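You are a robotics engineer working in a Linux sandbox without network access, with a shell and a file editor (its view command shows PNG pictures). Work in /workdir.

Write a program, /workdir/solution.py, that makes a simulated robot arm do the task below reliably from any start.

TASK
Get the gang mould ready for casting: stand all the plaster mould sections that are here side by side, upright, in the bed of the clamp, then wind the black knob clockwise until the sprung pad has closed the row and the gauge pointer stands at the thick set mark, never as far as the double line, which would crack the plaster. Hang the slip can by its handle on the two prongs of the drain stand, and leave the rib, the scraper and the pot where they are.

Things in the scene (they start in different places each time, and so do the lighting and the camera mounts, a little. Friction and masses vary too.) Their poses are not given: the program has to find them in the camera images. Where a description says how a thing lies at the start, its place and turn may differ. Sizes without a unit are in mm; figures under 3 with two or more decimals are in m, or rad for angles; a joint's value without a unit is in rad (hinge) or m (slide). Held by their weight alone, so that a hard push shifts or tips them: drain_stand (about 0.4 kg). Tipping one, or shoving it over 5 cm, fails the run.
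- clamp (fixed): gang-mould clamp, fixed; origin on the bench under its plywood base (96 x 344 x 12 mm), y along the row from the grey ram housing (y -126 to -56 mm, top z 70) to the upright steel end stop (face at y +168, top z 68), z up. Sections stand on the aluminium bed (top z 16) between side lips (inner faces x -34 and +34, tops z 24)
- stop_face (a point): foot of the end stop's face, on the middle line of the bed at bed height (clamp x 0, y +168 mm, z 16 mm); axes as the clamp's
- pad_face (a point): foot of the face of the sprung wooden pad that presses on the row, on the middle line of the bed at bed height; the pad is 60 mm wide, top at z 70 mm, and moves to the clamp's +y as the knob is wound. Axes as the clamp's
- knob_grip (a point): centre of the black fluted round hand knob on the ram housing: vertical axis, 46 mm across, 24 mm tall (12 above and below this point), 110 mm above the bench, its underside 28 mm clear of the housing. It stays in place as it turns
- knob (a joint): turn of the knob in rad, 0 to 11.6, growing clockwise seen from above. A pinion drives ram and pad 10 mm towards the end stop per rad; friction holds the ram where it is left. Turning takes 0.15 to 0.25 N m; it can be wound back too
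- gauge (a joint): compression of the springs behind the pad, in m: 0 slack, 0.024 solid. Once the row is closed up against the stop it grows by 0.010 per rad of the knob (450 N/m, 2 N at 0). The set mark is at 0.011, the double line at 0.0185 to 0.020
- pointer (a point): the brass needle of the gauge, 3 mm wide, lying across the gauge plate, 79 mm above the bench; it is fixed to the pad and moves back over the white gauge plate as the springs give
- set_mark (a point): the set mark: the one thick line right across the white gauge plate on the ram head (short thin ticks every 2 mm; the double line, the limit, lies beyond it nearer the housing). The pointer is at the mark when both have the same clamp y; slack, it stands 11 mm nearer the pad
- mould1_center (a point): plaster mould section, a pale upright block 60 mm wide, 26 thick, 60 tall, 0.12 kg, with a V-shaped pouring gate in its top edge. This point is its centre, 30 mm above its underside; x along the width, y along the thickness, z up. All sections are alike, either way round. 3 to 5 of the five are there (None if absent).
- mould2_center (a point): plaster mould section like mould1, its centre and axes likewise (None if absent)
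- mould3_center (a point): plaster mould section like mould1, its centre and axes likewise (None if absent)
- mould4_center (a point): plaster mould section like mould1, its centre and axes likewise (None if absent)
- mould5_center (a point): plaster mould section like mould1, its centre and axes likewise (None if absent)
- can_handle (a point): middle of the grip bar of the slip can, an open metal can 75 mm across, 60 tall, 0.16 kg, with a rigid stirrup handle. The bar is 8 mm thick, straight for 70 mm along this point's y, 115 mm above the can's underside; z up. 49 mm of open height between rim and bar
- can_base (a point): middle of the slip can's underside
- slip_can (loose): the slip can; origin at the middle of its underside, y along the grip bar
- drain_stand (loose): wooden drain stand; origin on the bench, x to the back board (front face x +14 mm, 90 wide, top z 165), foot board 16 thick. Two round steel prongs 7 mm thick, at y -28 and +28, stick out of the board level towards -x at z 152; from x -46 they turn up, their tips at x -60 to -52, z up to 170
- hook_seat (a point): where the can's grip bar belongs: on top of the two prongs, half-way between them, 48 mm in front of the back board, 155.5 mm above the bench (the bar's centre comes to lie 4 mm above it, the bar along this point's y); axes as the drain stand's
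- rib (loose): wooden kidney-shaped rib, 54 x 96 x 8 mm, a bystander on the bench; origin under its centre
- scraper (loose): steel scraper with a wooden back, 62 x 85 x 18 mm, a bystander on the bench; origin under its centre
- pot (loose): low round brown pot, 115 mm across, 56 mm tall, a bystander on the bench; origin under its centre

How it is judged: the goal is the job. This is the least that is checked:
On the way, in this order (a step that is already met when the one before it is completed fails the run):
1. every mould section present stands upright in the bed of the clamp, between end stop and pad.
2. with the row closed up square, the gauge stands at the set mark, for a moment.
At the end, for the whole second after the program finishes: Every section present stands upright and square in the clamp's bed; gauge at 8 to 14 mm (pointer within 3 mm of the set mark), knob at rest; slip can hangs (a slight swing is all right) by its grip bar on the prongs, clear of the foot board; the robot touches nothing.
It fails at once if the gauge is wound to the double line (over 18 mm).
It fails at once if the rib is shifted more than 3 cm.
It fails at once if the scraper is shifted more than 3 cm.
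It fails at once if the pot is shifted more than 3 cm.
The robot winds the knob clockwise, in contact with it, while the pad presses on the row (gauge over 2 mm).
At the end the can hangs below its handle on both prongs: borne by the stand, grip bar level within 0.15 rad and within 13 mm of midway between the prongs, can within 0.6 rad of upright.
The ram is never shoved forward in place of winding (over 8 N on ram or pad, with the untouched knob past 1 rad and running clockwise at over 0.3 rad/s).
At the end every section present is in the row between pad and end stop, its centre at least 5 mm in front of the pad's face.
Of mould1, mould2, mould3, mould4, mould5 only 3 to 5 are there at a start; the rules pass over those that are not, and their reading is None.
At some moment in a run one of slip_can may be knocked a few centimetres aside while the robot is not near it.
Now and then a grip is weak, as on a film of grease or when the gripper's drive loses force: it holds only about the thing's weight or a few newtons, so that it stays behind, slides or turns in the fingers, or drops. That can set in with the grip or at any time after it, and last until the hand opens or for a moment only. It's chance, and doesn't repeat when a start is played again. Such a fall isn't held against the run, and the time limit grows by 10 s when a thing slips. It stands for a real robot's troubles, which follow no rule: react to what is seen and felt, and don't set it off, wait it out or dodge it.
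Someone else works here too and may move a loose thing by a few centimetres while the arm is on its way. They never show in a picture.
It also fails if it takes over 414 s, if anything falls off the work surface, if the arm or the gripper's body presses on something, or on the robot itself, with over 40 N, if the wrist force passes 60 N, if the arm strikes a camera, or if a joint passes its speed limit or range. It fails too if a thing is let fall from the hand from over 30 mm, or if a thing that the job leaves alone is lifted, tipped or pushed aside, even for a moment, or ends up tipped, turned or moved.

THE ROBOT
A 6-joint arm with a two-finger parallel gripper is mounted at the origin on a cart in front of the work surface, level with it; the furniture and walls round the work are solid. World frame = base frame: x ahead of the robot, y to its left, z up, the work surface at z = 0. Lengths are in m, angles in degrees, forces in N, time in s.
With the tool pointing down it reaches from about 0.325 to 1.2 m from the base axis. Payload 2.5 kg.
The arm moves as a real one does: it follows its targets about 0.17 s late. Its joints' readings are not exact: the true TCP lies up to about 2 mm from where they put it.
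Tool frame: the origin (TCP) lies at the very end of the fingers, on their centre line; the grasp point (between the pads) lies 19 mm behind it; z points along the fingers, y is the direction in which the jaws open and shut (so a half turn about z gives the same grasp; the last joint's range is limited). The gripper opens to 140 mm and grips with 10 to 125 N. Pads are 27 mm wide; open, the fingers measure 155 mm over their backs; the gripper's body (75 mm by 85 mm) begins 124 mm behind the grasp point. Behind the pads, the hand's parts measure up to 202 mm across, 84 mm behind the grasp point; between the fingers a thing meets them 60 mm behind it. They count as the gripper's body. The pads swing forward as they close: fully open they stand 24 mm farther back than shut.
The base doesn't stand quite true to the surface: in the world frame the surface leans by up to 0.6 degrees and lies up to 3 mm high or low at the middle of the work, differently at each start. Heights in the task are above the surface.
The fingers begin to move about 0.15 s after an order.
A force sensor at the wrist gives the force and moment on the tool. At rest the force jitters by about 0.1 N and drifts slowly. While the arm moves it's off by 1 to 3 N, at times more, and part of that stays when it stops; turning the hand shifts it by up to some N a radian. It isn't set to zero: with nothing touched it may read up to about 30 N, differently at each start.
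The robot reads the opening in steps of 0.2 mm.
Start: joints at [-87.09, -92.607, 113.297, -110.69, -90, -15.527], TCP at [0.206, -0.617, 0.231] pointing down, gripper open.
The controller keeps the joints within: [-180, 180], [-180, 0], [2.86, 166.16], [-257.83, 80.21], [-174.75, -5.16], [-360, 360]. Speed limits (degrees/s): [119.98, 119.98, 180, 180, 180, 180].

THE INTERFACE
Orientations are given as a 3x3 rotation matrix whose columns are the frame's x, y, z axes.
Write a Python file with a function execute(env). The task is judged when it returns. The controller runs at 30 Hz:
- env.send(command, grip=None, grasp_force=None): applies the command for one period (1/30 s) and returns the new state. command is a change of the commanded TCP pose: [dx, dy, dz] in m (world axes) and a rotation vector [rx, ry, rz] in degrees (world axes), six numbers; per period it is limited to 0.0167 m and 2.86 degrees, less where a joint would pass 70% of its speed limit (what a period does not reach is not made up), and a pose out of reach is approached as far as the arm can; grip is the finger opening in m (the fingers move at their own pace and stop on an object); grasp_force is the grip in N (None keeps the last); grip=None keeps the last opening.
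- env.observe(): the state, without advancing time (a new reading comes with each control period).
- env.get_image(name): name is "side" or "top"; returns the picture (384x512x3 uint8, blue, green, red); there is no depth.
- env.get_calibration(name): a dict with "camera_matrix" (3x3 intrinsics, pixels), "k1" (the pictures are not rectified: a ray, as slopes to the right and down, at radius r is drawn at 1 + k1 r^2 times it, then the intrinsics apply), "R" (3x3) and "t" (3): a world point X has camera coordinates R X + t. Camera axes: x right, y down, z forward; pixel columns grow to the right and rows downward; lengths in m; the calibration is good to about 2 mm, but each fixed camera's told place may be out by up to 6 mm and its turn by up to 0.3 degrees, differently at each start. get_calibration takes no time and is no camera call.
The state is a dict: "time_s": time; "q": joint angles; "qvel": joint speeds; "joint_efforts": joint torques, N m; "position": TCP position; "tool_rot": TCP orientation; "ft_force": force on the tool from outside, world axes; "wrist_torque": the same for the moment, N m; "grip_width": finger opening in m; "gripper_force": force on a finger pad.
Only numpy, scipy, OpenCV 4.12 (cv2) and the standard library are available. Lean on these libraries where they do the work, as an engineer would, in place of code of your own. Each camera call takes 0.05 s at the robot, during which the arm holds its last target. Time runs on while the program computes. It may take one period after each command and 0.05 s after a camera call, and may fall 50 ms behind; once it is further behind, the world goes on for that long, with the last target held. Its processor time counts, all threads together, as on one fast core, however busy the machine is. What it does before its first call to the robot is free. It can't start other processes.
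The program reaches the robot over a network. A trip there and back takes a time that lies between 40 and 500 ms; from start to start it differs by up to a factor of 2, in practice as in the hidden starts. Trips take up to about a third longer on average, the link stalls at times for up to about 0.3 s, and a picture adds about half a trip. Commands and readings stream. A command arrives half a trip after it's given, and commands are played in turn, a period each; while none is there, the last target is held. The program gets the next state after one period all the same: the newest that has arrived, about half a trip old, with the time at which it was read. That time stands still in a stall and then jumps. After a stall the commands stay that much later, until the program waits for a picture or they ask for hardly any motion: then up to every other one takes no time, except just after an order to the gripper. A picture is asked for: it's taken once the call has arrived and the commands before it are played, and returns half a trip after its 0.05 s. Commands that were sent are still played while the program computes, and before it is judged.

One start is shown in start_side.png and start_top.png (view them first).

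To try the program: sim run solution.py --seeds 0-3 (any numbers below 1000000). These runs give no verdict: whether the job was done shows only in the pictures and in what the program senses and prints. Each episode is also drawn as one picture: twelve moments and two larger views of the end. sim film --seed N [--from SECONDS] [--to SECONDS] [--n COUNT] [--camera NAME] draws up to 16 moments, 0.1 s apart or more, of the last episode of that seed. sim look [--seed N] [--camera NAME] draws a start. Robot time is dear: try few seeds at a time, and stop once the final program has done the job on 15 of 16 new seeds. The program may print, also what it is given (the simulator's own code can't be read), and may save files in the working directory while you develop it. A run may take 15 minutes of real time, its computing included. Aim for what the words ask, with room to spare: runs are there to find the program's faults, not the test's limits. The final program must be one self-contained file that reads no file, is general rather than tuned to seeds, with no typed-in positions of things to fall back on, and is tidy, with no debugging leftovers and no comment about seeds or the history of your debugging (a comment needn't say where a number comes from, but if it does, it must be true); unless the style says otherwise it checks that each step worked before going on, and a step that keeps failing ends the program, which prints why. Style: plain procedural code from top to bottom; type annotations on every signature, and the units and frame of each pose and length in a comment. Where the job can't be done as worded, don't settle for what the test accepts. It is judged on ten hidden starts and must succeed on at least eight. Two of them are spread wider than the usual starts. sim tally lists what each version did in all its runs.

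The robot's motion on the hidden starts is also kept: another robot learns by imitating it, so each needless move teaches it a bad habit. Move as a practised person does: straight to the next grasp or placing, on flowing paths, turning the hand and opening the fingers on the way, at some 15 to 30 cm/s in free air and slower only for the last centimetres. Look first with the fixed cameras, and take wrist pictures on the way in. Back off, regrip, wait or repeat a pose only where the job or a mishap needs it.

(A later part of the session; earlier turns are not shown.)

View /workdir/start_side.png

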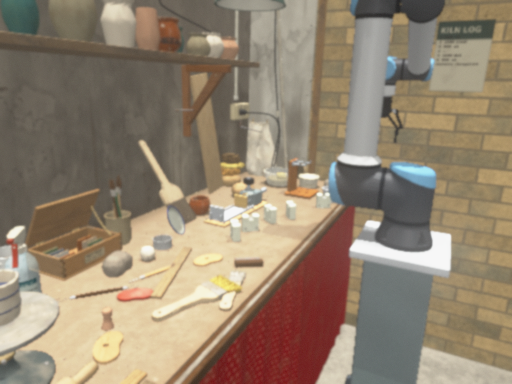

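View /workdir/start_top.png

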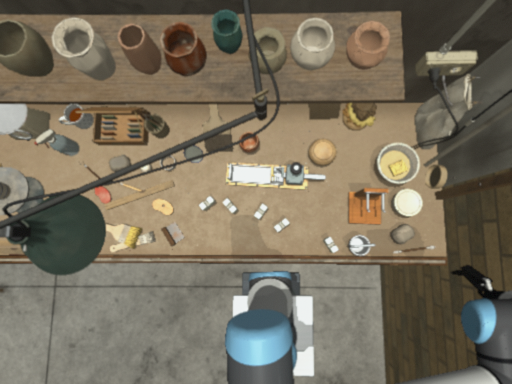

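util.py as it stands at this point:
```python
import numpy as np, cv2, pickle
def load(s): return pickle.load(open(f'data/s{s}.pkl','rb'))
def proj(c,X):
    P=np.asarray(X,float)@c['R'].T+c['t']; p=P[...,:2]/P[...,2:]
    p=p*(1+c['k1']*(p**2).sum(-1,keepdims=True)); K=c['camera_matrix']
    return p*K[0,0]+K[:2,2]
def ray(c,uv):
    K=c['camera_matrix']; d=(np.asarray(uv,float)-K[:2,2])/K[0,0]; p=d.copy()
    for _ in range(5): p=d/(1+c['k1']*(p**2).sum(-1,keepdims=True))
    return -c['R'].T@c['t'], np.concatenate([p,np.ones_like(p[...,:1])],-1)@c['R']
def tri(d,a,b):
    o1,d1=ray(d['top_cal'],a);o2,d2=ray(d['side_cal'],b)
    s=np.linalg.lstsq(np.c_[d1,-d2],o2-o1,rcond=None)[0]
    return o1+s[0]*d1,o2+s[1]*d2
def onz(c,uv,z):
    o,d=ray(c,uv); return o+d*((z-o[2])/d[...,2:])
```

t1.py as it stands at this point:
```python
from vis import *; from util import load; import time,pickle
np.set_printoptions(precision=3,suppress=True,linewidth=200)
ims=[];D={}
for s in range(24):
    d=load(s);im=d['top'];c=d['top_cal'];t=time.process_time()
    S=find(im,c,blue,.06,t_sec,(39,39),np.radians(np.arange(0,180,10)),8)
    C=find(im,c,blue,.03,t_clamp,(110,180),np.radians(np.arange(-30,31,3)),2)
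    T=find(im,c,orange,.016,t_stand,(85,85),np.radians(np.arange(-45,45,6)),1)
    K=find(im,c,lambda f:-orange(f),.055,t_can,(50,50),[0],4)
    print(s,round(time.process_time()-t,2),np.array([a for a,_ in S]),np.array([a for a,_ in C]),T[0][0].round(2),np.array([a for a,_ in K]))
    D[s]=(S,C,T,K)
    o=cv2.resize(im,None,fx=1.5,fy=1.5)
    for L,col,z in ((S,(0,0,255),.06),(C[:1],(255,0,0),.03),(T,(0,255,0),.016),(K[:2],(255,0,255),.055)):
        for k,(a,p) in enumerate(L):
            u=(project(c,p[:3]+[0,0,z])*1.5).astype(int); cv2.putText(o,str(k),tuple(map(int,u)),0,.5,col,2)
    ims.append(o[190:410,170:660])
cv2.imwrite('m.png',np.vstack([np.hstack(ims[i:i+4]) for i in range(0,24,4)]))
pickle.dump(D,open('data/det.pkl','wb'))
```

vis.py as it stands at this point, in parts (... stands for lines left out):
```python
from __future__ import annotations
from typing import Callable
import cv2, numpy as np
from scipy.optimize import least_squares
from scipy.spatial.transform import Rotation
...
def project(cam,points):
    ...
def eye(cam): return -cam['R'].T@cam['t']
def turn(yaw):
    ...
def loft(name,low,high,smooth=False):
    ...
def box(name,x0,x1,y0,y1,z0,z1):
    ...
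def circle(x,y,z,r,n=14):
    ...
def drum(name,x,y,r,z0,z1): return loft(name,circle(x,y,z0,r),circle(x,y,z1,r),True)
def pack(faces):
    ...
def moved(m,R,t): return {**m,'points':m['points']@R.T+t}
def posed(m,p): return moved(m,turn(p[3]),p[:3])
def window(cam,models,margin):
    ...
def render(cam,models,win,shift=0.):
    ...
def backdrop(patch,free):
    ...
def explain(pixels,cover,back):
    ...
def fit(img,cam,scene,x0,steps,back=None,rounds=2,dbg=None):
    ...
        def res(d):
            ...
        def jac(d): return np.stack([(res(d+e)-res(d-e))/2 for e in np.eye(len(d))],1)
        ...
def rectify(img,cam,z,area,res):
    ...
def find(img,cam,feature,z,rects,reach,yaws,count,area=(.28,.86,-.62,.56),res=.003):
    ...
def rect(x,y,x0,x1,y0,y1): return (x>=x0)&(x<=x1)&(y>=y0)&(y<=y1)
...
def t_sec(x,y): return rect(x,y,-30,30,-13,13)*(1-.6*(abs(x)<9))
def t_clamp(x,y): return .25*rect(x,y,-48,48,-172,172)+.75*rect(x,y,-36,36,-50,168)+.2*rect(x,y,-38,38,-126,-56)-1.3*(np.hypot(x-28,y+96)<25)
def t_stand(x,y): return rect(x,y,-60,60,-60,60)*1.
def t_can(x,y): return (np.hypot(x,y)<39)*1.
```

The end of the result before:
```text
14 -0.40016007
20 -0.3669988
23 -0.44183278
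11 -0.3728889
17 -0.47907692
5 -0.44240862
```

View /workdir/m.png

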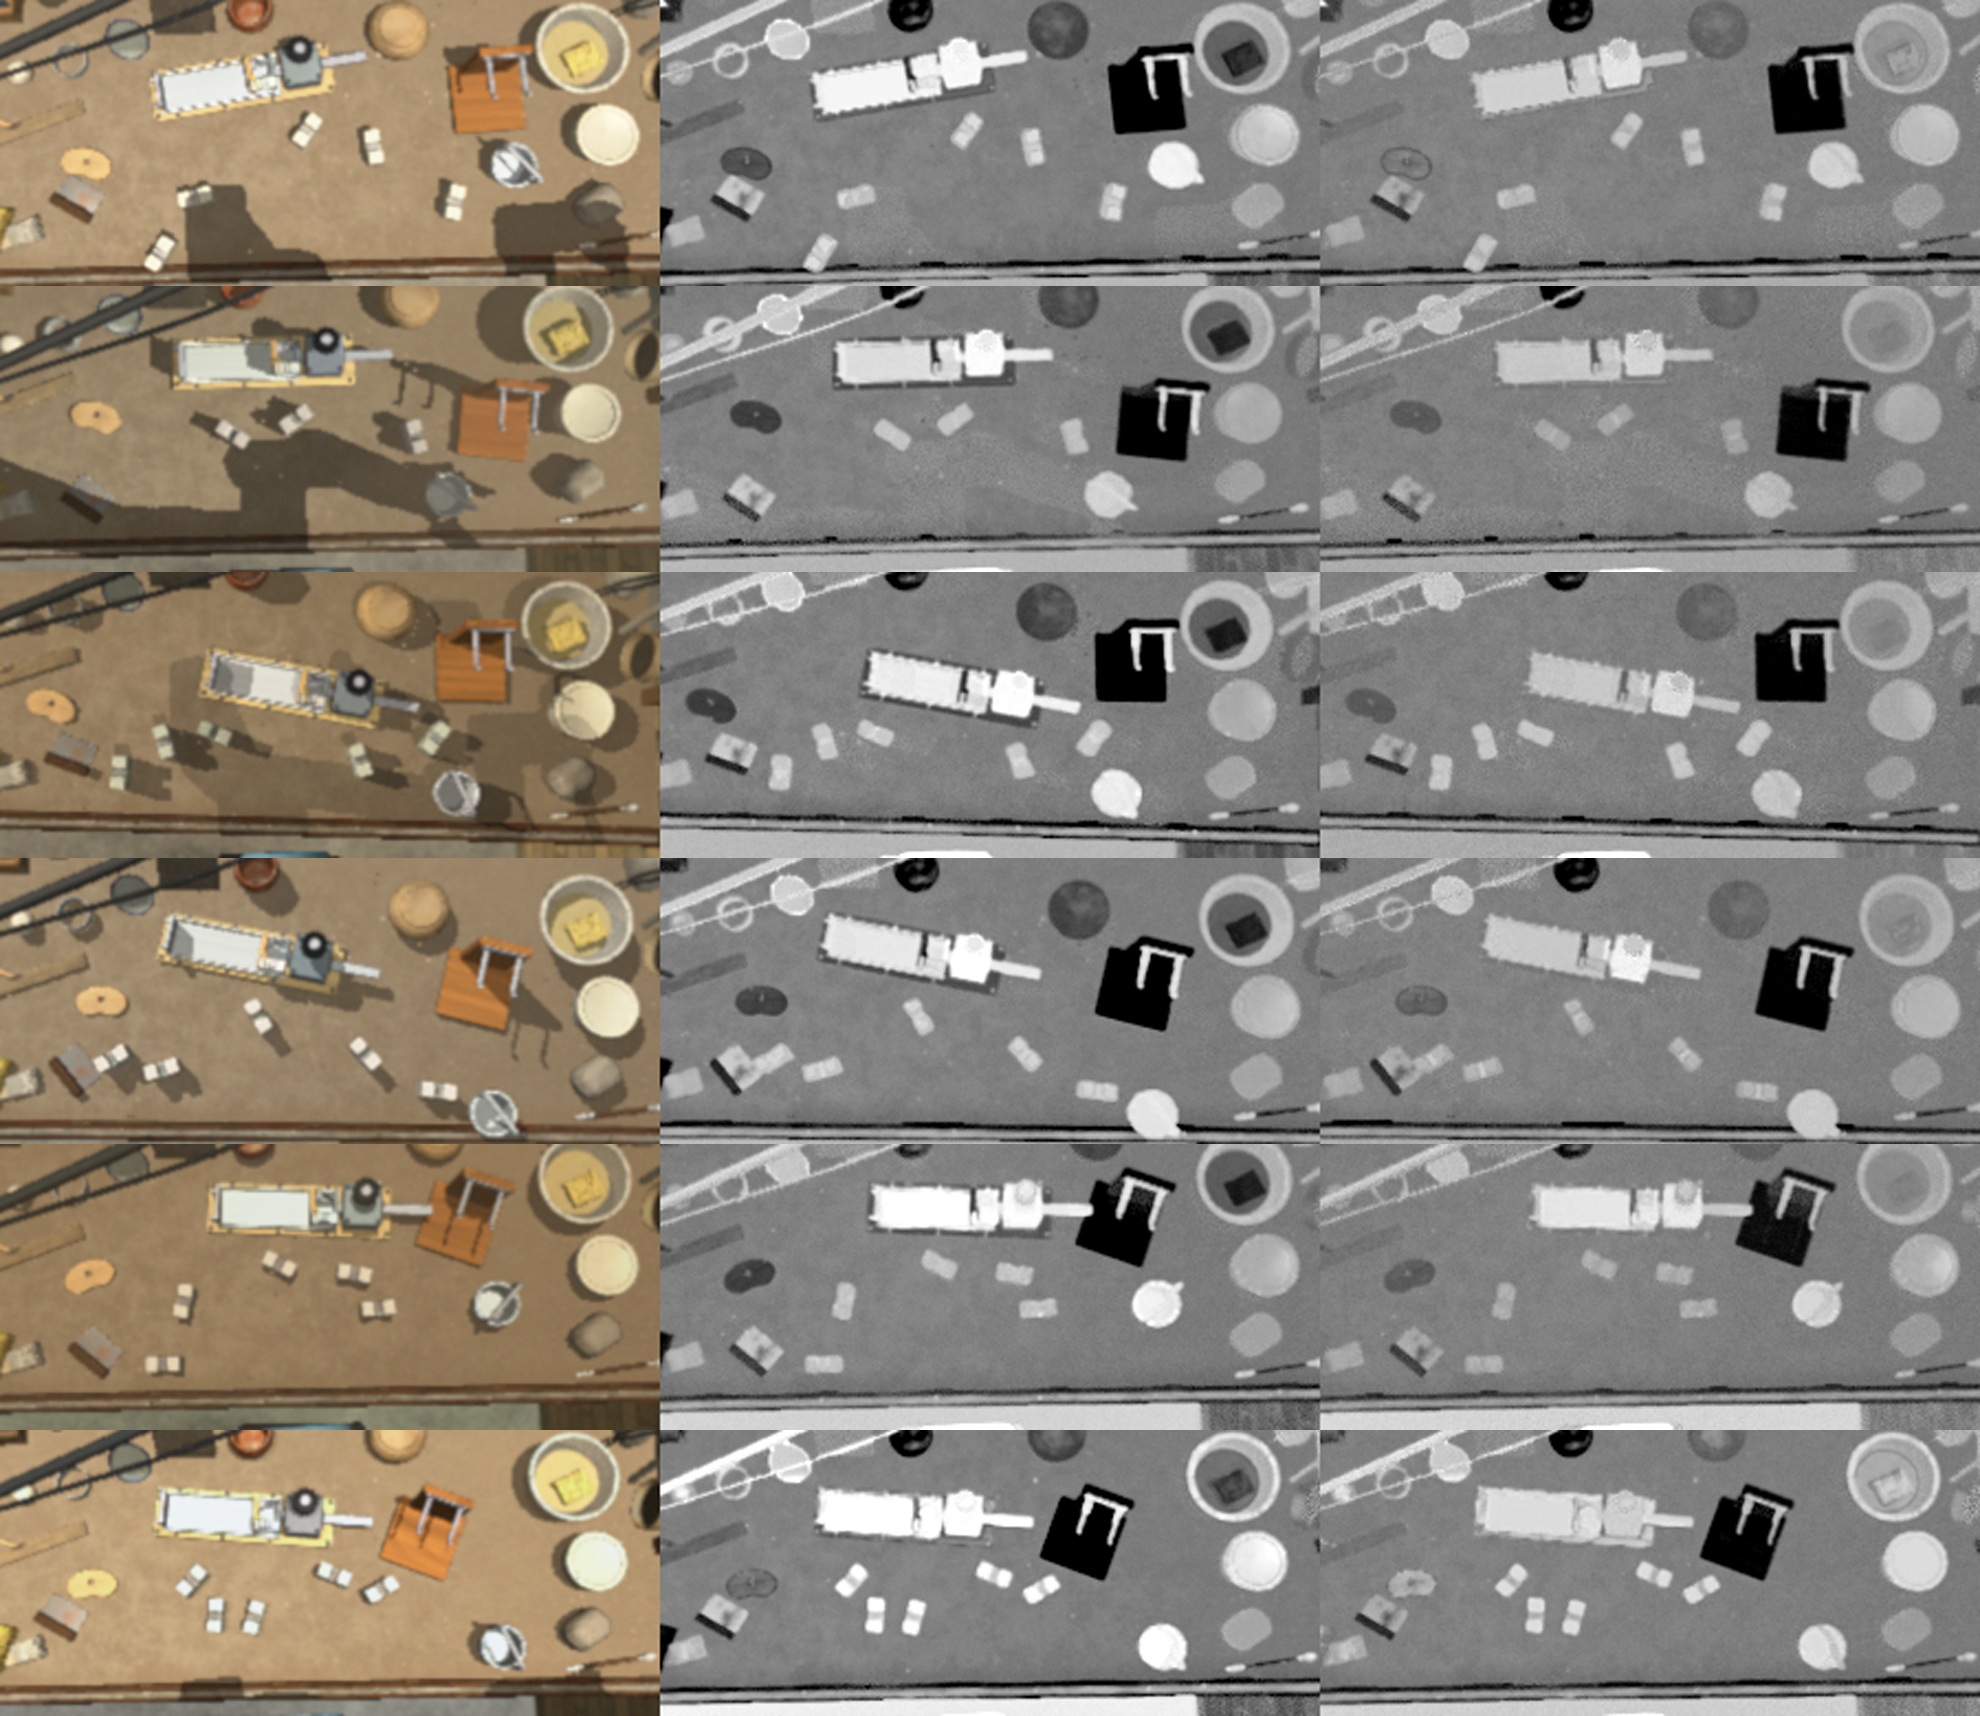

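```bash
cd /workdir; cat >> vis.py <<'E'
def prep(img,cam):
    flat=rectify(img,cam,0,(.33,.7,-.3,.4),.01).reshape(-1,3)
    b=np.median(flat,0); u=b/np.linalg.norm(b)
    f=img.astype(np.float32)
    chroma=np.log((f[...,0]+4)/(f[...,2]+4))-np.log((b[0]+4)/(b[2]+4))
    return (f@(np.eye(3)-.78*np.outer(u,u))*3).astype(np.float32),chroma.astype(np.float32)
def m_section(a=10,b=3,d=14):
    o=np.array([[-30,0],[30,0],[30,60],[a,60],[b,60-d],[-b,60-d],[-a,60],[-30,60.]])
    f=loft('s',np.c_[o[:,0],np.full(8,13),o[:,1]]*MM,np.c_[o[:,0],np.full(8,-13),o[:,1]]*MM)
    return pack(f[3:6]+f[:3]+f[6:])
CL=dict(pad=14,padt=8,stopt=8,stopw=37,lipw=38,bed0=-54,hw=38,kx=14,ky=-91,tail=-238,tw=8,tz=58,tx=0,head=-40,headw=32,gy0=-34,gy1=4,gx0=-28,gx1=0,cap=8,tt=14)
def m_clamp(**k):
    g=type('G',(),{**CL,**k})
    f=box('base',-48,48,-172,172,0,12)+box('tail',g.tx-g.tw,g.tx+g.tw,g.tail,-126,g.tz-g.tt,g.tz)+box('house',-g.hw,g.hw,-126,-56,12,70)
    f+=box('bed',-g.lipw,g.lipw,g.bed0,168,12,16)+box('lip',34,g.lipw,g.bed0,168,16,24)+box('ram',-g.tw,g.tw,-56,g.head,g.tz-g.tt,g.tz)+box('head',-g.headw,g.headw,g.head,g.head+10,18,70)
    f+=box('pad',-30,30,g.pad-g.padt,g.pad,18,70)+box('lip',-g.lipw,-34,g.bed0,168,16,24)+box('gauge',g.gx0,g.gx1,g.gy0,g.gy1,74,77)+box('stop',-g.stopw,g.stopw,168,168+g.stopt,12,68)
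    f+=drum('stem',g.kx,g.ky,8,70,98)+drum('knob',g.kx,g.ky,23,98,122)+[('cap',circle(g.kx,g.ky,123,g.cap))]
    return pack(f)
ST=dict(x0=-90,x1=30,w=60,bt=28)
def m_stand(**k):
    g=type('G',(),{**ST,**k})
    f=box('foot',g.x0,g.x1,-g.w,g.w,0,16)+box('back',14,g.bt,-45,45,16,165)+box('plate',11,14,-36,36,142,162)
    for y in (-28,28): f+=box('prong',-50,11,y-3,y+3,149,155)+box('prong',-59,-50,y-3,y+3,151,168)
    return pack(f)
CA=dict(r=37.5,r0=36,wall=3,leg=41,bar=42,floor=4)
def m_can(**k):
    g=type('G',(),{**CA,**k})
    f=[('floor',circle(0,0,g.floor,g.r0-1))]+loft('in',circle(0,0,60,g.r-g.wall),circle(0,0,g.floor,g.r0-g.wall),True)[:-2]+loft('out',circle(0,0,0,g.r0),circle(0,0,60,g.r),True)[:-1]+loft('rim',circle(0,0,60,g.r),circle(0,0,60,g.r-g.wall),True)[:-2]
    for y in (-g.leg,g.leg): f+=box('leg',-3,3,y-3,y+3,50,112)
    return pack(f+box('bar',-3.5,3.5,-g.bar,g.bar,111.5,118.5))
def find(ch,cam,lo,hi,z,rects,reach,yaws,count,area=(.26,.86,-.62,.56),res=.003):
    flat=np.clip(rectify(ch,cam,z,area,res),lo,hi)
    nx,ny=[int(r*MM/res) for r in reach]
    gx,gy=np.meshgrid(np.arange(-nx,nx+1)*res/MM,np.arange(-ny,ny+1)*res/MM,indexing='ij')
    sc=[]
    for a in yaws:
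        t=rects(gx*np.cos(a)+gy*np.sin(a),gy*np.cos(a)-gx*np.sin(a)).astype(np.float32)
        t=cv2.GaussianBlur(t,(0,0),1)
        sc.append(cv2.matchTemplate(flat,t,cv2.TM_CCOEFF_NORMED))
    sc=np.array(sc); best=sc.max(0); out=[]
    for _ in range(count):
        i,j=np.unravel_index(best.argmax(),best.shape)
        out.append((best[i,j],np.array([area[0]+(i+nx)*res,area[2]+(j+ny)*res,0,yaws[sc[:,i,j].argmax()]])))
        cv2.circle(best,(int(j),int(i)),8,-1,-1)
    return out
def t_sec(x,y): return rect(x,y,-32,32,-15,15)*1.
def t_clamp(x,y): return (rect(x,y,-38,38,-50,176)|rect(x,y,-38,46,-130,-56)|rect(x,y,-5,13,-240,-126))*1.
E
cat > t2.py <<'E'
from vis import *; from util import load; import time,pickle
np.set_printoptions(precision=3,suppress=True,linewidth=200)
ims=[];D={}
for s in range(24):
    d=load(s);im=d['top'];c=d['top_cal'];t=time.process_time()
    f,ch=prep(im,c)
    S=find(ch,c,-.02,.22,.045,t_sec,(42,42),np.radians(np.arange(0,180,10)),7)
    C=find(ch,c,0,.25,.03,t_clamp,(110,220),np.radians(np.arange(-30,31,2)),1)
    T=find(ch,c,-.7,-.35,.016,t_stand,(85,85),np.radians(np.arange(-45,45,5)),1)
    K=find(ch,c,.15,.4,.045,t_can,(54,54),[0],3)
    print(s,round(time.process_time()-t,2),np.array([a for a,_ in S]),np.array([a for a,_ in C]),T[0][0].round(2),np.array([a for a,_ in K]))
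    D[s]=(S,C,T,K)
    o=cv2.resize(im,None,fx=1.5,fy=1.5)
    for L,col,z in ((S,(0,0,255),.045),(C[:1],(255,0,0),.03),(T,(0,255,0),.016),(K[:2],(255,0,255),.045)):
        for k,(a,p) in enumerate(L):
            u=(project(c,p[:3]+[0,0,z])*1.5).astype(int); cv2.putText(o,str(k),tuple(map(int,u)),0,.5,col,2)
    ims.append(o[190:410,170:660])
cv2.imwrite('m.png',np.vstack([np.hstack(ims[i:i+4]) for i in range(0,24,4)]))
pickle.dump(D,open('data/det.pkl','wb'))
E
export OMP_NUM_THREADS=1 OPENBLAS_NUM_THREADS=1; python3 t2.py
cat > t3.py <<'E'
from vis import *; from util import load; import time,pickle
np.set_printoptions(precision=1,suppress=True,linewidth=220)
D=pickle.load(open('data/det.pkl','rb'));R=[];dbg=[];P={}
keys=['pad','padt','stopt','stopw','lipw','hw','kx','ky','tail','tw','head','gy0','gy1','gx0','gx1']
print(keys)
for s in range(24):
    d=load(s);c=d['top_cal'];f,ch=prep(d['top'],c);p=D[s][1][0][1];t=time.process_time()
    m=m_clamp()
    p,q=fit(f,c,lambda x:([posed(m,x)],0),p,[.001,.001,.01,.005]);t=time.process_time()-t
    g=[]
    x,q2=fit(f,c,lambda x:([posed(m_clamp(**dict(zip(keys,x[4:]))),x)],0),[*p,*[CL[k] for k in keys]],[.001,.001,.01,.005]+[1.5]*len(keys),dbg=g,rounds=3)
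    print(s,round(t,2),round(q,2),round(q2,2),x[:4]*[1e3,1e3,1e3,57.3],x[4:]);R.append(x[4:]);P[s]=x[:4]
    if s<8: dbg.append(cv2.resize(cv2.copyMakeBorder(g[0],0,80,0,200,0)[:55,:400],None,fx=4,fy=4))
print(dict(zip(keys,np.median(R,0).round(1).tolist())),np.std(R,0))
cv2.imwrite('s.png',np.vstack(dbg));pickle.dump(P,open('data/clamp.pkl','wb'))
E
python3 t3.py
```

View /workdir/m.png

```text
0 0.1 [0.979 0.976 0.975 0.96  0.937 0.89  0.858] [0.926] 0.37 [0.945 0.821 0.778]
1 0.09 [0.965 0.964 0.953 0.914 0.892 0.858 0.751] [0.909] 0.38 [0.954 0.814 0.752]
2 0.09 [0.979 0.965 0.958 0.919 0.916 0.907 0.866] [0.926] 0.38 [0.956 0.82  0.815]
3 0.09 [0.986 0.971 0.967 0.944 0.932 0.889 0.852] [0.932] 0.36 [0.952 0.824 0.812]
4 0.09 [0.968 0.968 0.965 0.925 0.891 0.862 0.756] [0.939] 0.38 [0.929 0.798 0.726]
5 0.09 [0.962 0.955 0.954 0.953 0.899 0.886 0.842] [0.882] 0.37 [0.948 0.758 0.719]
6 0.09 [0.977 0.977 0.974 0.971 0.953 0.893 0.861] [0.914] 0.38 [0.953 0.785 0.76 ]
7 0.09 [0.961 0.959 0.953 0.894 0.86  0.761 0.749] [0.905] 0.37 [0.954 0.816 0.804]
8 0.09 [0.953 0.926 0.919 0.901 0.899 0.858 0.748] [0.842] 0.37 [0.89  0.737 0.714]
9 0.09 [0.958 0.957 0.954 0.948 0.885 0.863 0.73 ] [0.93] 0.37 [0.937 0.848 0.793]
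10 0.09 [0.987 0.977 0.976 0.893 0.875 0.751 0.748] [0.897] 0.37 [0.961 0.836 0.76 ]
11 0.09 [0.976 0.972 0.964 0.954 0.872 0.853 0.834] [0.911] 0.38 [0.921 0.814 0.811]
12 0.09 [0.986 0.973 0.972 0.969 0.93  0.897 0.87 ] [0.917] 0.38 [0.955 0.808 0.802]
13 0.09 [0.98  0.978 0.953 0.891 0.862 0.749 0.736] [0.916] 0.37 [0.952 0.791 0.776]
14 0.08 [0.975 0.972 0.965 0.935 0.926 0.883 0.869] [0.849] 0.38 [0.938 0.844 0.803]
15 0.08 [0.98  0.968 0.966 0.903 0.848 0.741 0.724] [0.941] 0.37 [0.915 0.807 0.767]
16 0.08 [0.979 0.979 0.979 0.967 0.944 0.893 0.868] [0.917] 0.37 [0.96  0.804 0.736]
17 0.08 [0.983 0.973 0.971 0.966 0.965 0.894 0.846] [0.902] 0.37 [0.928 0.739 0.718]
18 0.08 [0.968 0.963 0.957 0.896 0.868 0.745 0.719] [0.915] 0.37 [0.938 0.832 0.816]
19 0.09 [0.981 0.969 0.943 0.897 0.864 0.752 0.723] [0.924] 0.37 [0.931 0.801 0.788]
20 0.09 [0.961 0.959 0.94  0.861 0.835 0.745 0.744] [0.889] 0.36 [0.956 0.824 0.748]
21 0.09 [0.981 0.979 0.979 0.897 0.846 0.746 0.739] [0.929] 0.38 [0.933 0.785 0.776]
22 0.09 [0.972 0.962 0.937 0.898 0.834 0.754 0.748] [0.846] 0.37 [0.942 0.75  0.716]
23 0.09 [0.975 0.967 0.959 0.954 0.928 0.874 0.868] [0.89] 0.38 [0.913 0.826 0.738]
['pad', 'padt', 'stopt', 'stopw', 'lipw', 'hw', 'kx', 'ky', 'tail', 'tw', 'head', 'gy0', 'gy1', 'gx0', 'gx1']
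0 0.11 0.83 0.91 [627.   63.6 -27.5 -11.6] [  10.1   10.5   12.5   29.7   38.    32.2   19.4  -94.9 -215.3    9.8  -53.6  -42.1   -1.5  -48.3   29.4]
1 0.07 0.81 0.9 [614.9   0.8 -20.4  10.1] [   9.4   19.1    9.4   30.3   38.2   35.    19.8  -93.5 -219.2   10.3  -28.4  -26.1   -2.8  -31.7   -3.6]
2 0.12 0.74 0.83 [627.2  79.6 -39.9 -10.1] [   5.6   11.5   12.5   31.6   39.    32.5   17.5  -97.8 -222.     8.3  -54.5  -37.    -6.8  -16.6   22.1]
3 0.08 0.85 0.89 [602.4  79.2   0.6   1.8] [  16.4   18.4    3.7   29.5   36.6   32.8   18.1  -93.2 -220.6    8.8  -35.6  -34.3    2.3  -31.4   13.1]
4 0.12 0.84 0.92 [625.7  -6.2 -20.8 -10. ] [   5.     8.8    7.1   30.8   37.5   32.7   19.4  -94.8 -216.1    9.5  -40.6  -32.1   -2.2  -37.1    6.7]
5 0.07 0.82 0.9 [623.4  94.1  -7.8  -5.1] [  -1.4    2.4    5.5   33.1   35.1   32.8   17.6  -94.  -217.8    8.   -44.2  -21.   -12.5  -37.2  -10.1]
6 0.09 0.86 0.93 [592.9  80.3  -4.5   8.5] [   6.5    9.4    4.9   31.2   38.3   33.8   19.2  -94.  -215.5    8.9  -40.9  -36.8   -5.3  -43.9   21. ]
7 0.09 0.83 0.89 [579.6  96.7  -4.2  -6.4] [  -0.4    3.3    5.    30.5   38.8   33.9   17.9  -93.5 -218.2    9.2  -41.2  -49.6   -3.9  -44.6    4.1]
8 0.09 0.86 0.92 [637.7  98.7 -19.9   6.3] [   9.2   10.8    8.    31.8   39.2   31.7   19.8  -94.8 -214.2    9.8  -40.1  -38.2   -3.1  -35.9    5.8]
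9 0.1 0.83 0.91 [620.8  39.2  -6.8   6.4] [   7.7   17.5    4.1   30.9   38.    35.1   18.2  -94.4 -215.5    9.   -37.8  -44.9   -4.9  -39.8   -6.7]
10 0.06 0.85 0.92 [618.6  61.4  -4.8  -8.5] [   6.5   12.9    0.3   29.8   37.8   31.6   20.   -94.5 -217.7    9.5  -43.3  -51.5   -1.6  -34.   -11.9]
11 0.11 0.78 0.83 [616.5  87.3 -25.9 -10.8] [  12.1   12.8    8.9   31.5   38.6   35.1   19.6  -94.9 -225.2    9.7  -39.   -46.4   -3.6  -32.    27.1]
12 0.09 0.82 0.91 [579.6 107.8 -16.5  -7.7] [   1.2    6.7    5.6   30.5   37.9   31.9   18.4  -94.2 -222.1    9.6  -38.3  -42.4   -8.5  -44.7    9.6]
13 0.07 0.84 0.89 [567.3 188.2 -18.4  -5.8] [  11.3   15.7    1.    31.9   38.3   35.4   19.5  -98.1 -228.9    9.7  -46.5  -39.3   -3.3  -31.5   30.1]
14 0.06 0.88 0.93 [651.6 107.4 -19.6   8.5] [   9.2   11.5    7.4   31.7   39.2   30.6   19.8  -93.9 -215.7    8.9  -40.9  -45.8    2.5  -32.2  -13. ]
15 0.08 0.84 0.9 [601.4  49.6   6.  -10.6] [  10.1   10.8    3.9   30.1   37.9   31.7   18.9  -91.4 -213.2    9.5  -44.   -40.5   -3.7  -40.2   19.9]
16 0.06 0.83 0.91 [631.   80.8 -12.6  -3.7] [   6.1    8.3    5.5   30.4   38.2   33.6   19.1  -94.3 -217.4   10.1  -46.   -33.6   -4.5  -46.9   21.1]
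17 0.08 0.84 0.93 [636.1  -5.   -5.7  -3.2] [  -3.4   -4.9    2.7   31.7   37.2   34.7   17.6  -94.5 -220.8    9.2  -39.7  -23.5   -4.1  -39.8   23.8]
18 0.09 0.86 0.9 [593.7  55.6 -16.4  -9.7] [  11.3   12.     5.    29.9   37.5   32.7   19.2  -94.4 -212.1    8.5  -39.2  -37.6   -2.2  -39.5   -1.5]
19 0.07 0.86 0.91 [630.5  31.3  -9.9 -10.2] [   7.4    6.9    4.6   32.4   37.9   36.8   18.4  -93.7 -218.8    9.1  -41.6  -40.3   -1.1  -38.2    4.9]
20 0.08 0.78 0.87 [641.1  34.6 -35.5   0.6] [  52.2   68.8   12.1   32.5   38.9   38.3   20.9  -93.8 -223.4    9.8  -39.8  -41.5    5.7  -26.8   15.3]
21 0.05 0.79 0.87 [616.6  80.5   4.8   1.4] [  20.4   16.4    1.8   29.9   38.9   32.    19.8  -93.6 -226.6    8.3  -47.4  -39.3    0.6  -47.1   20.3]
22 0.06 0.82 0.91 [635.2 119.6 -14.1   3.1] [   5.6   22.1    7.    31.    38.8   31.4   18.8  -94.2 -219.2    9.5  -57.1  -50.6   -9.   -30.3   18. ]
23 0.07 0.77 0.82 [558.7 -20.8 -27.6  -9.4] [  11.4   27.3    9.4   29.8   37.9   36.2   17.5  -95.7 -223.9    8.1  -39.6  -35.1   -4.4  -28.3   10.8]
{'pad': 8.4, 'padt': 11.5, 'stopt': 5.5, 'stopw': 30.8, 'lipw': 38.1, 'hw': 32.8, 'kx': 19.1, 'ky': -94.3, 'tail': -218.5, 'tw': 9.3, 'head': -40.9, 'gy0': -39.3, 'gy1': -3.4, 'gx0': -37.2, 'gx1': 11.9} [10.3 13.1  3.3  1.   0.9  1.9  0.9  1.3  4.2  0.6  6.1  7.7  3.8  7.4 13. ]
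```

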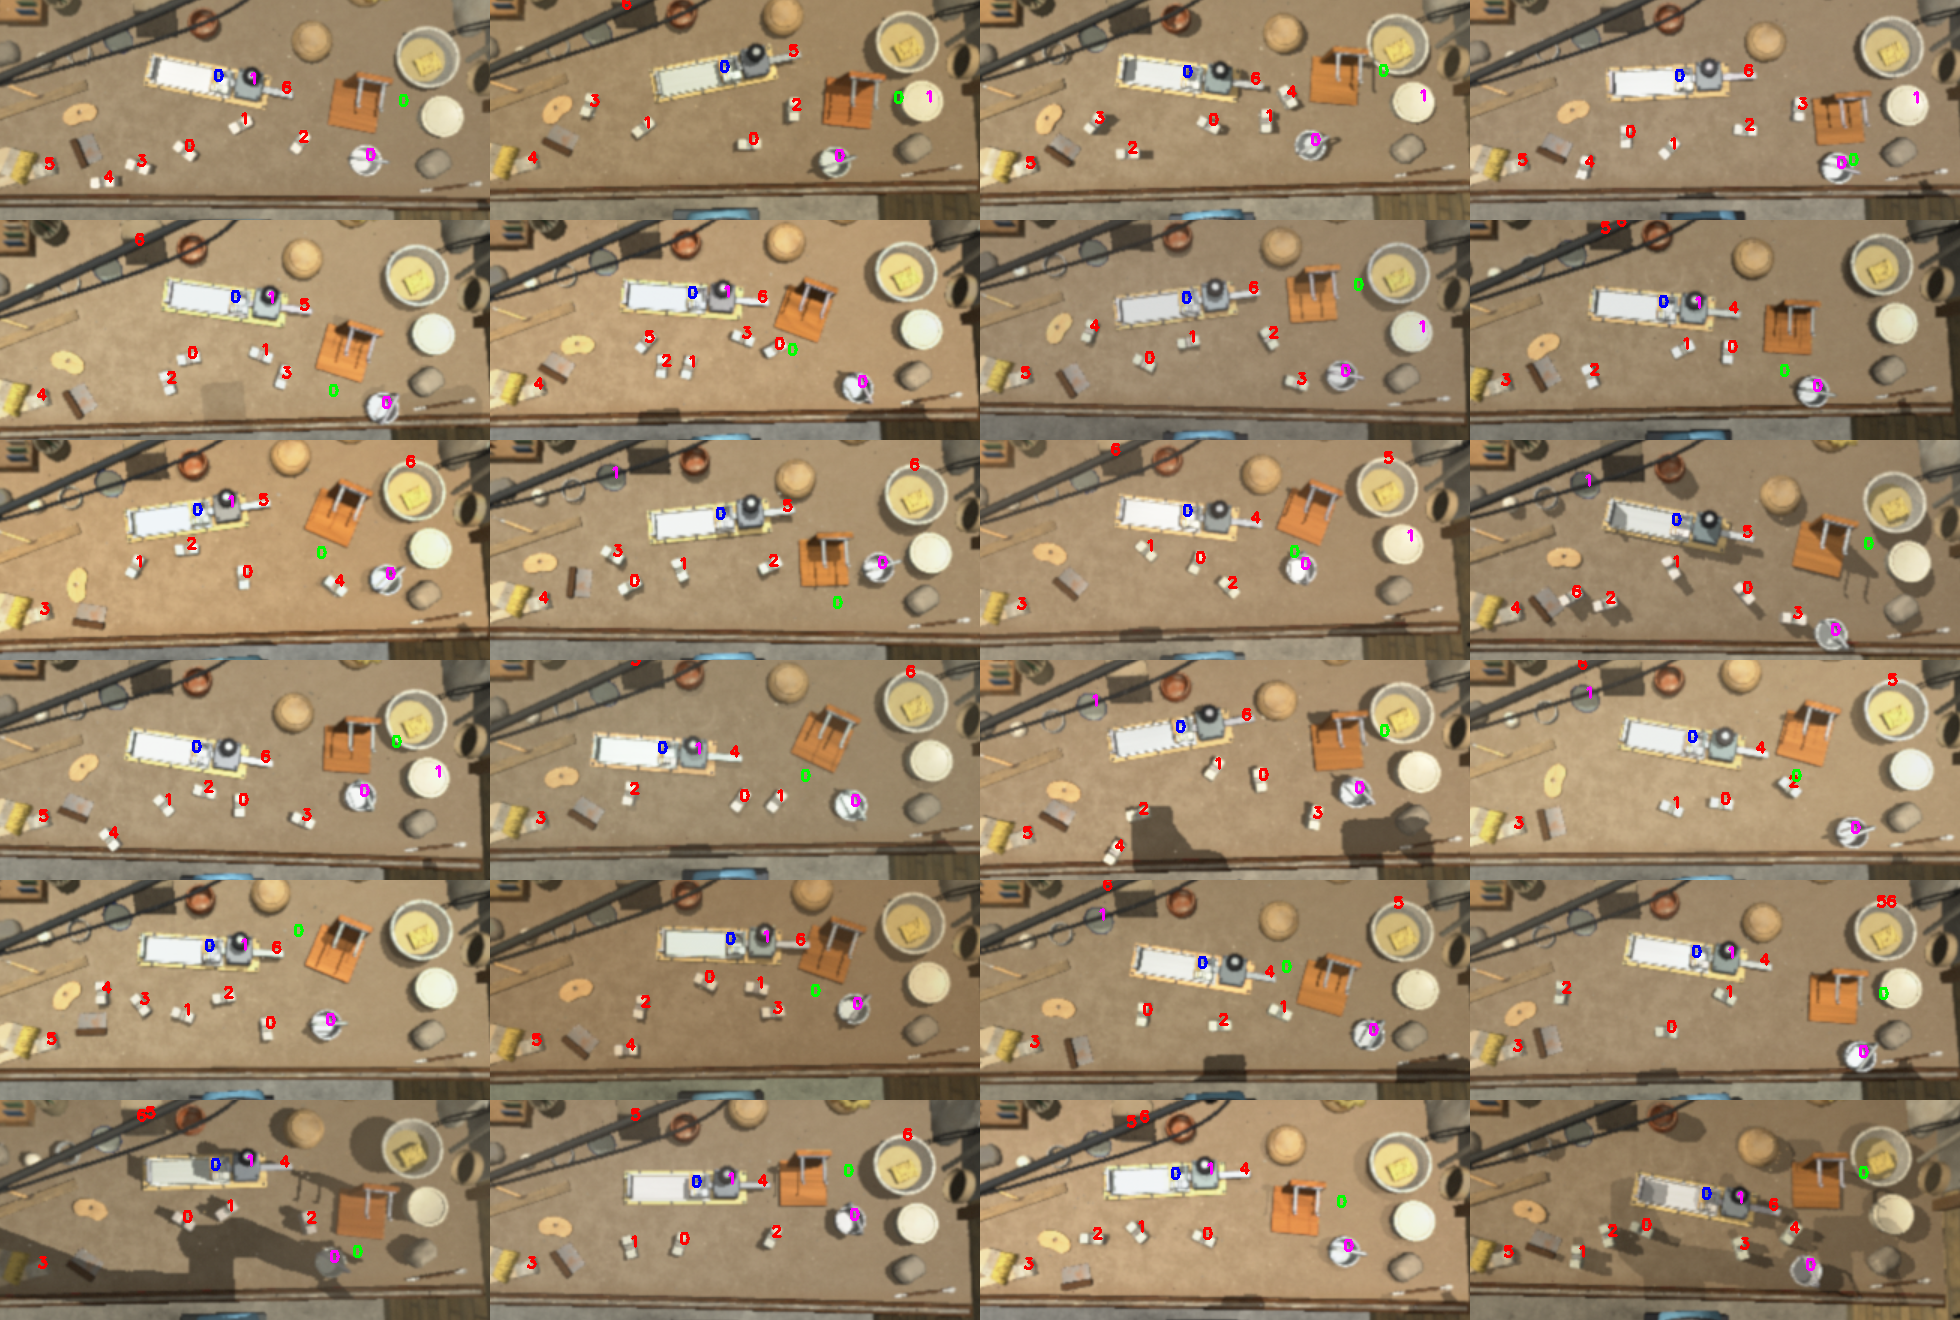

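```bash
cd /workdir; sed -i 's/^def t_stand(x,y): return rect(x,y,-60,60,-60,60)\*1\./def t_stand(x,y): return rect(x,y,-60,60,-60,60)*-1./' vis.py; export OMP_NUM_THREADS=1 OPENBLAS_NUM_THREADS=1; python3 t2.py | cut -c1-100 | head -5
cat > t4.py <<'E'
from vis import *; import vis; from util import load; import time,pickle
np.set_printoptions(precision=1,suppress=True,linewidth=220)
D=pickle.load(open('data/det.pkl','rb'));P={}
CL.update(pad=8,padt=10,stopt=6,stopw=31,hw=33,kx=19,ky=-94,tail=-218,tw=9,head=-41,gy0=-39,gy1=-3,gx0=-34,gx1=-5)
A={z:[] for z in (.012,.07)};m=m_clamp()
for s in range(24):
    d=load(s);c=d['top_cal'];f,ch=prep(d['top'],c);p=D[s][1][0][1]
    x,q=fit(f,c,lambda x:([posed(m,[x[0],x[1],0,x[2]])],0),p[[0,1,3]],[.001,.001,.005],rounds=3)
    P[s]=np.array([x[0],x[1],0,x[2]])
    for z in A:
        gx,gy=np.meshgrid(np.arange(60,-60,-.25),np.arange(200,-260,-.25),indexing='ij')
        X=np.stack([gx*MM,gy*MM,gx*0+z],-1)@turn(x[2]).T+P[s][:3]
        A[z].append(cv2.remap(d['top'],project(c,X).astype(np.float32),None,cv2.INTER_CUBIC))
out=[]
for z in A:
    a=np.mean(A[z],0); a=np.clip(a+1.5*(a-cv2.GaussianBlur(a,(0,0),14)),0,255).astype(np.uint8)
    for y in range(-260,200,20): cv2.line(a,((200-y)*4,0),((200-y)*4,15),(0,0,255)); cv2.putText(a,str(y),((200-y)*4-12,28),0,.45,(0,0,0))
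    for x in range(-50,60,10): cv2.line(a,(0,(60-x)*4),(15,(60-x)*4),(0,0,255)); cv2.putText(a,str(x),(18,(60-x)*4+4),0,.45,(0,0,0))
    out.append(a)
for i in range(3): out.append(np.hstack([a[:,680:1140] for a in A[.07][4*i:4*i+4]])[60:420])
cv2.imwrite('s.png',np.vstack(out));pickle.dump(P,open('data/clamp.pkl','wb'))
E
python3 t4.py
```

View /workdir/s.png

```text
0 0.1 [0.979 0.976 0.975 0.96  0.937 0.89  0.858] [0.926] 0.84 [0.945 0.821 0.778]
1 0.09 [0.965 0.964 0.953 0.914 0.892 0.858 0.751] [0.909] 0.81 [0.954 0.814 0.752]
2 0.08 [0.979 0.965 0.958 0.919 0.916 0.907 0.866] [0.926] 0.86 [0.956 0.82  0.815]
3 0.09 [0.986 0.971 0.967 0.944 0.932 0.889 0.852] [0.932] 0.79 [0.952 0.824 0.812]
4 0.08 [0.968 0.968 0.965 0.925 0.891 0.862 0.756] [0.939] 0.83 [0.929 0.798 0.726]
```

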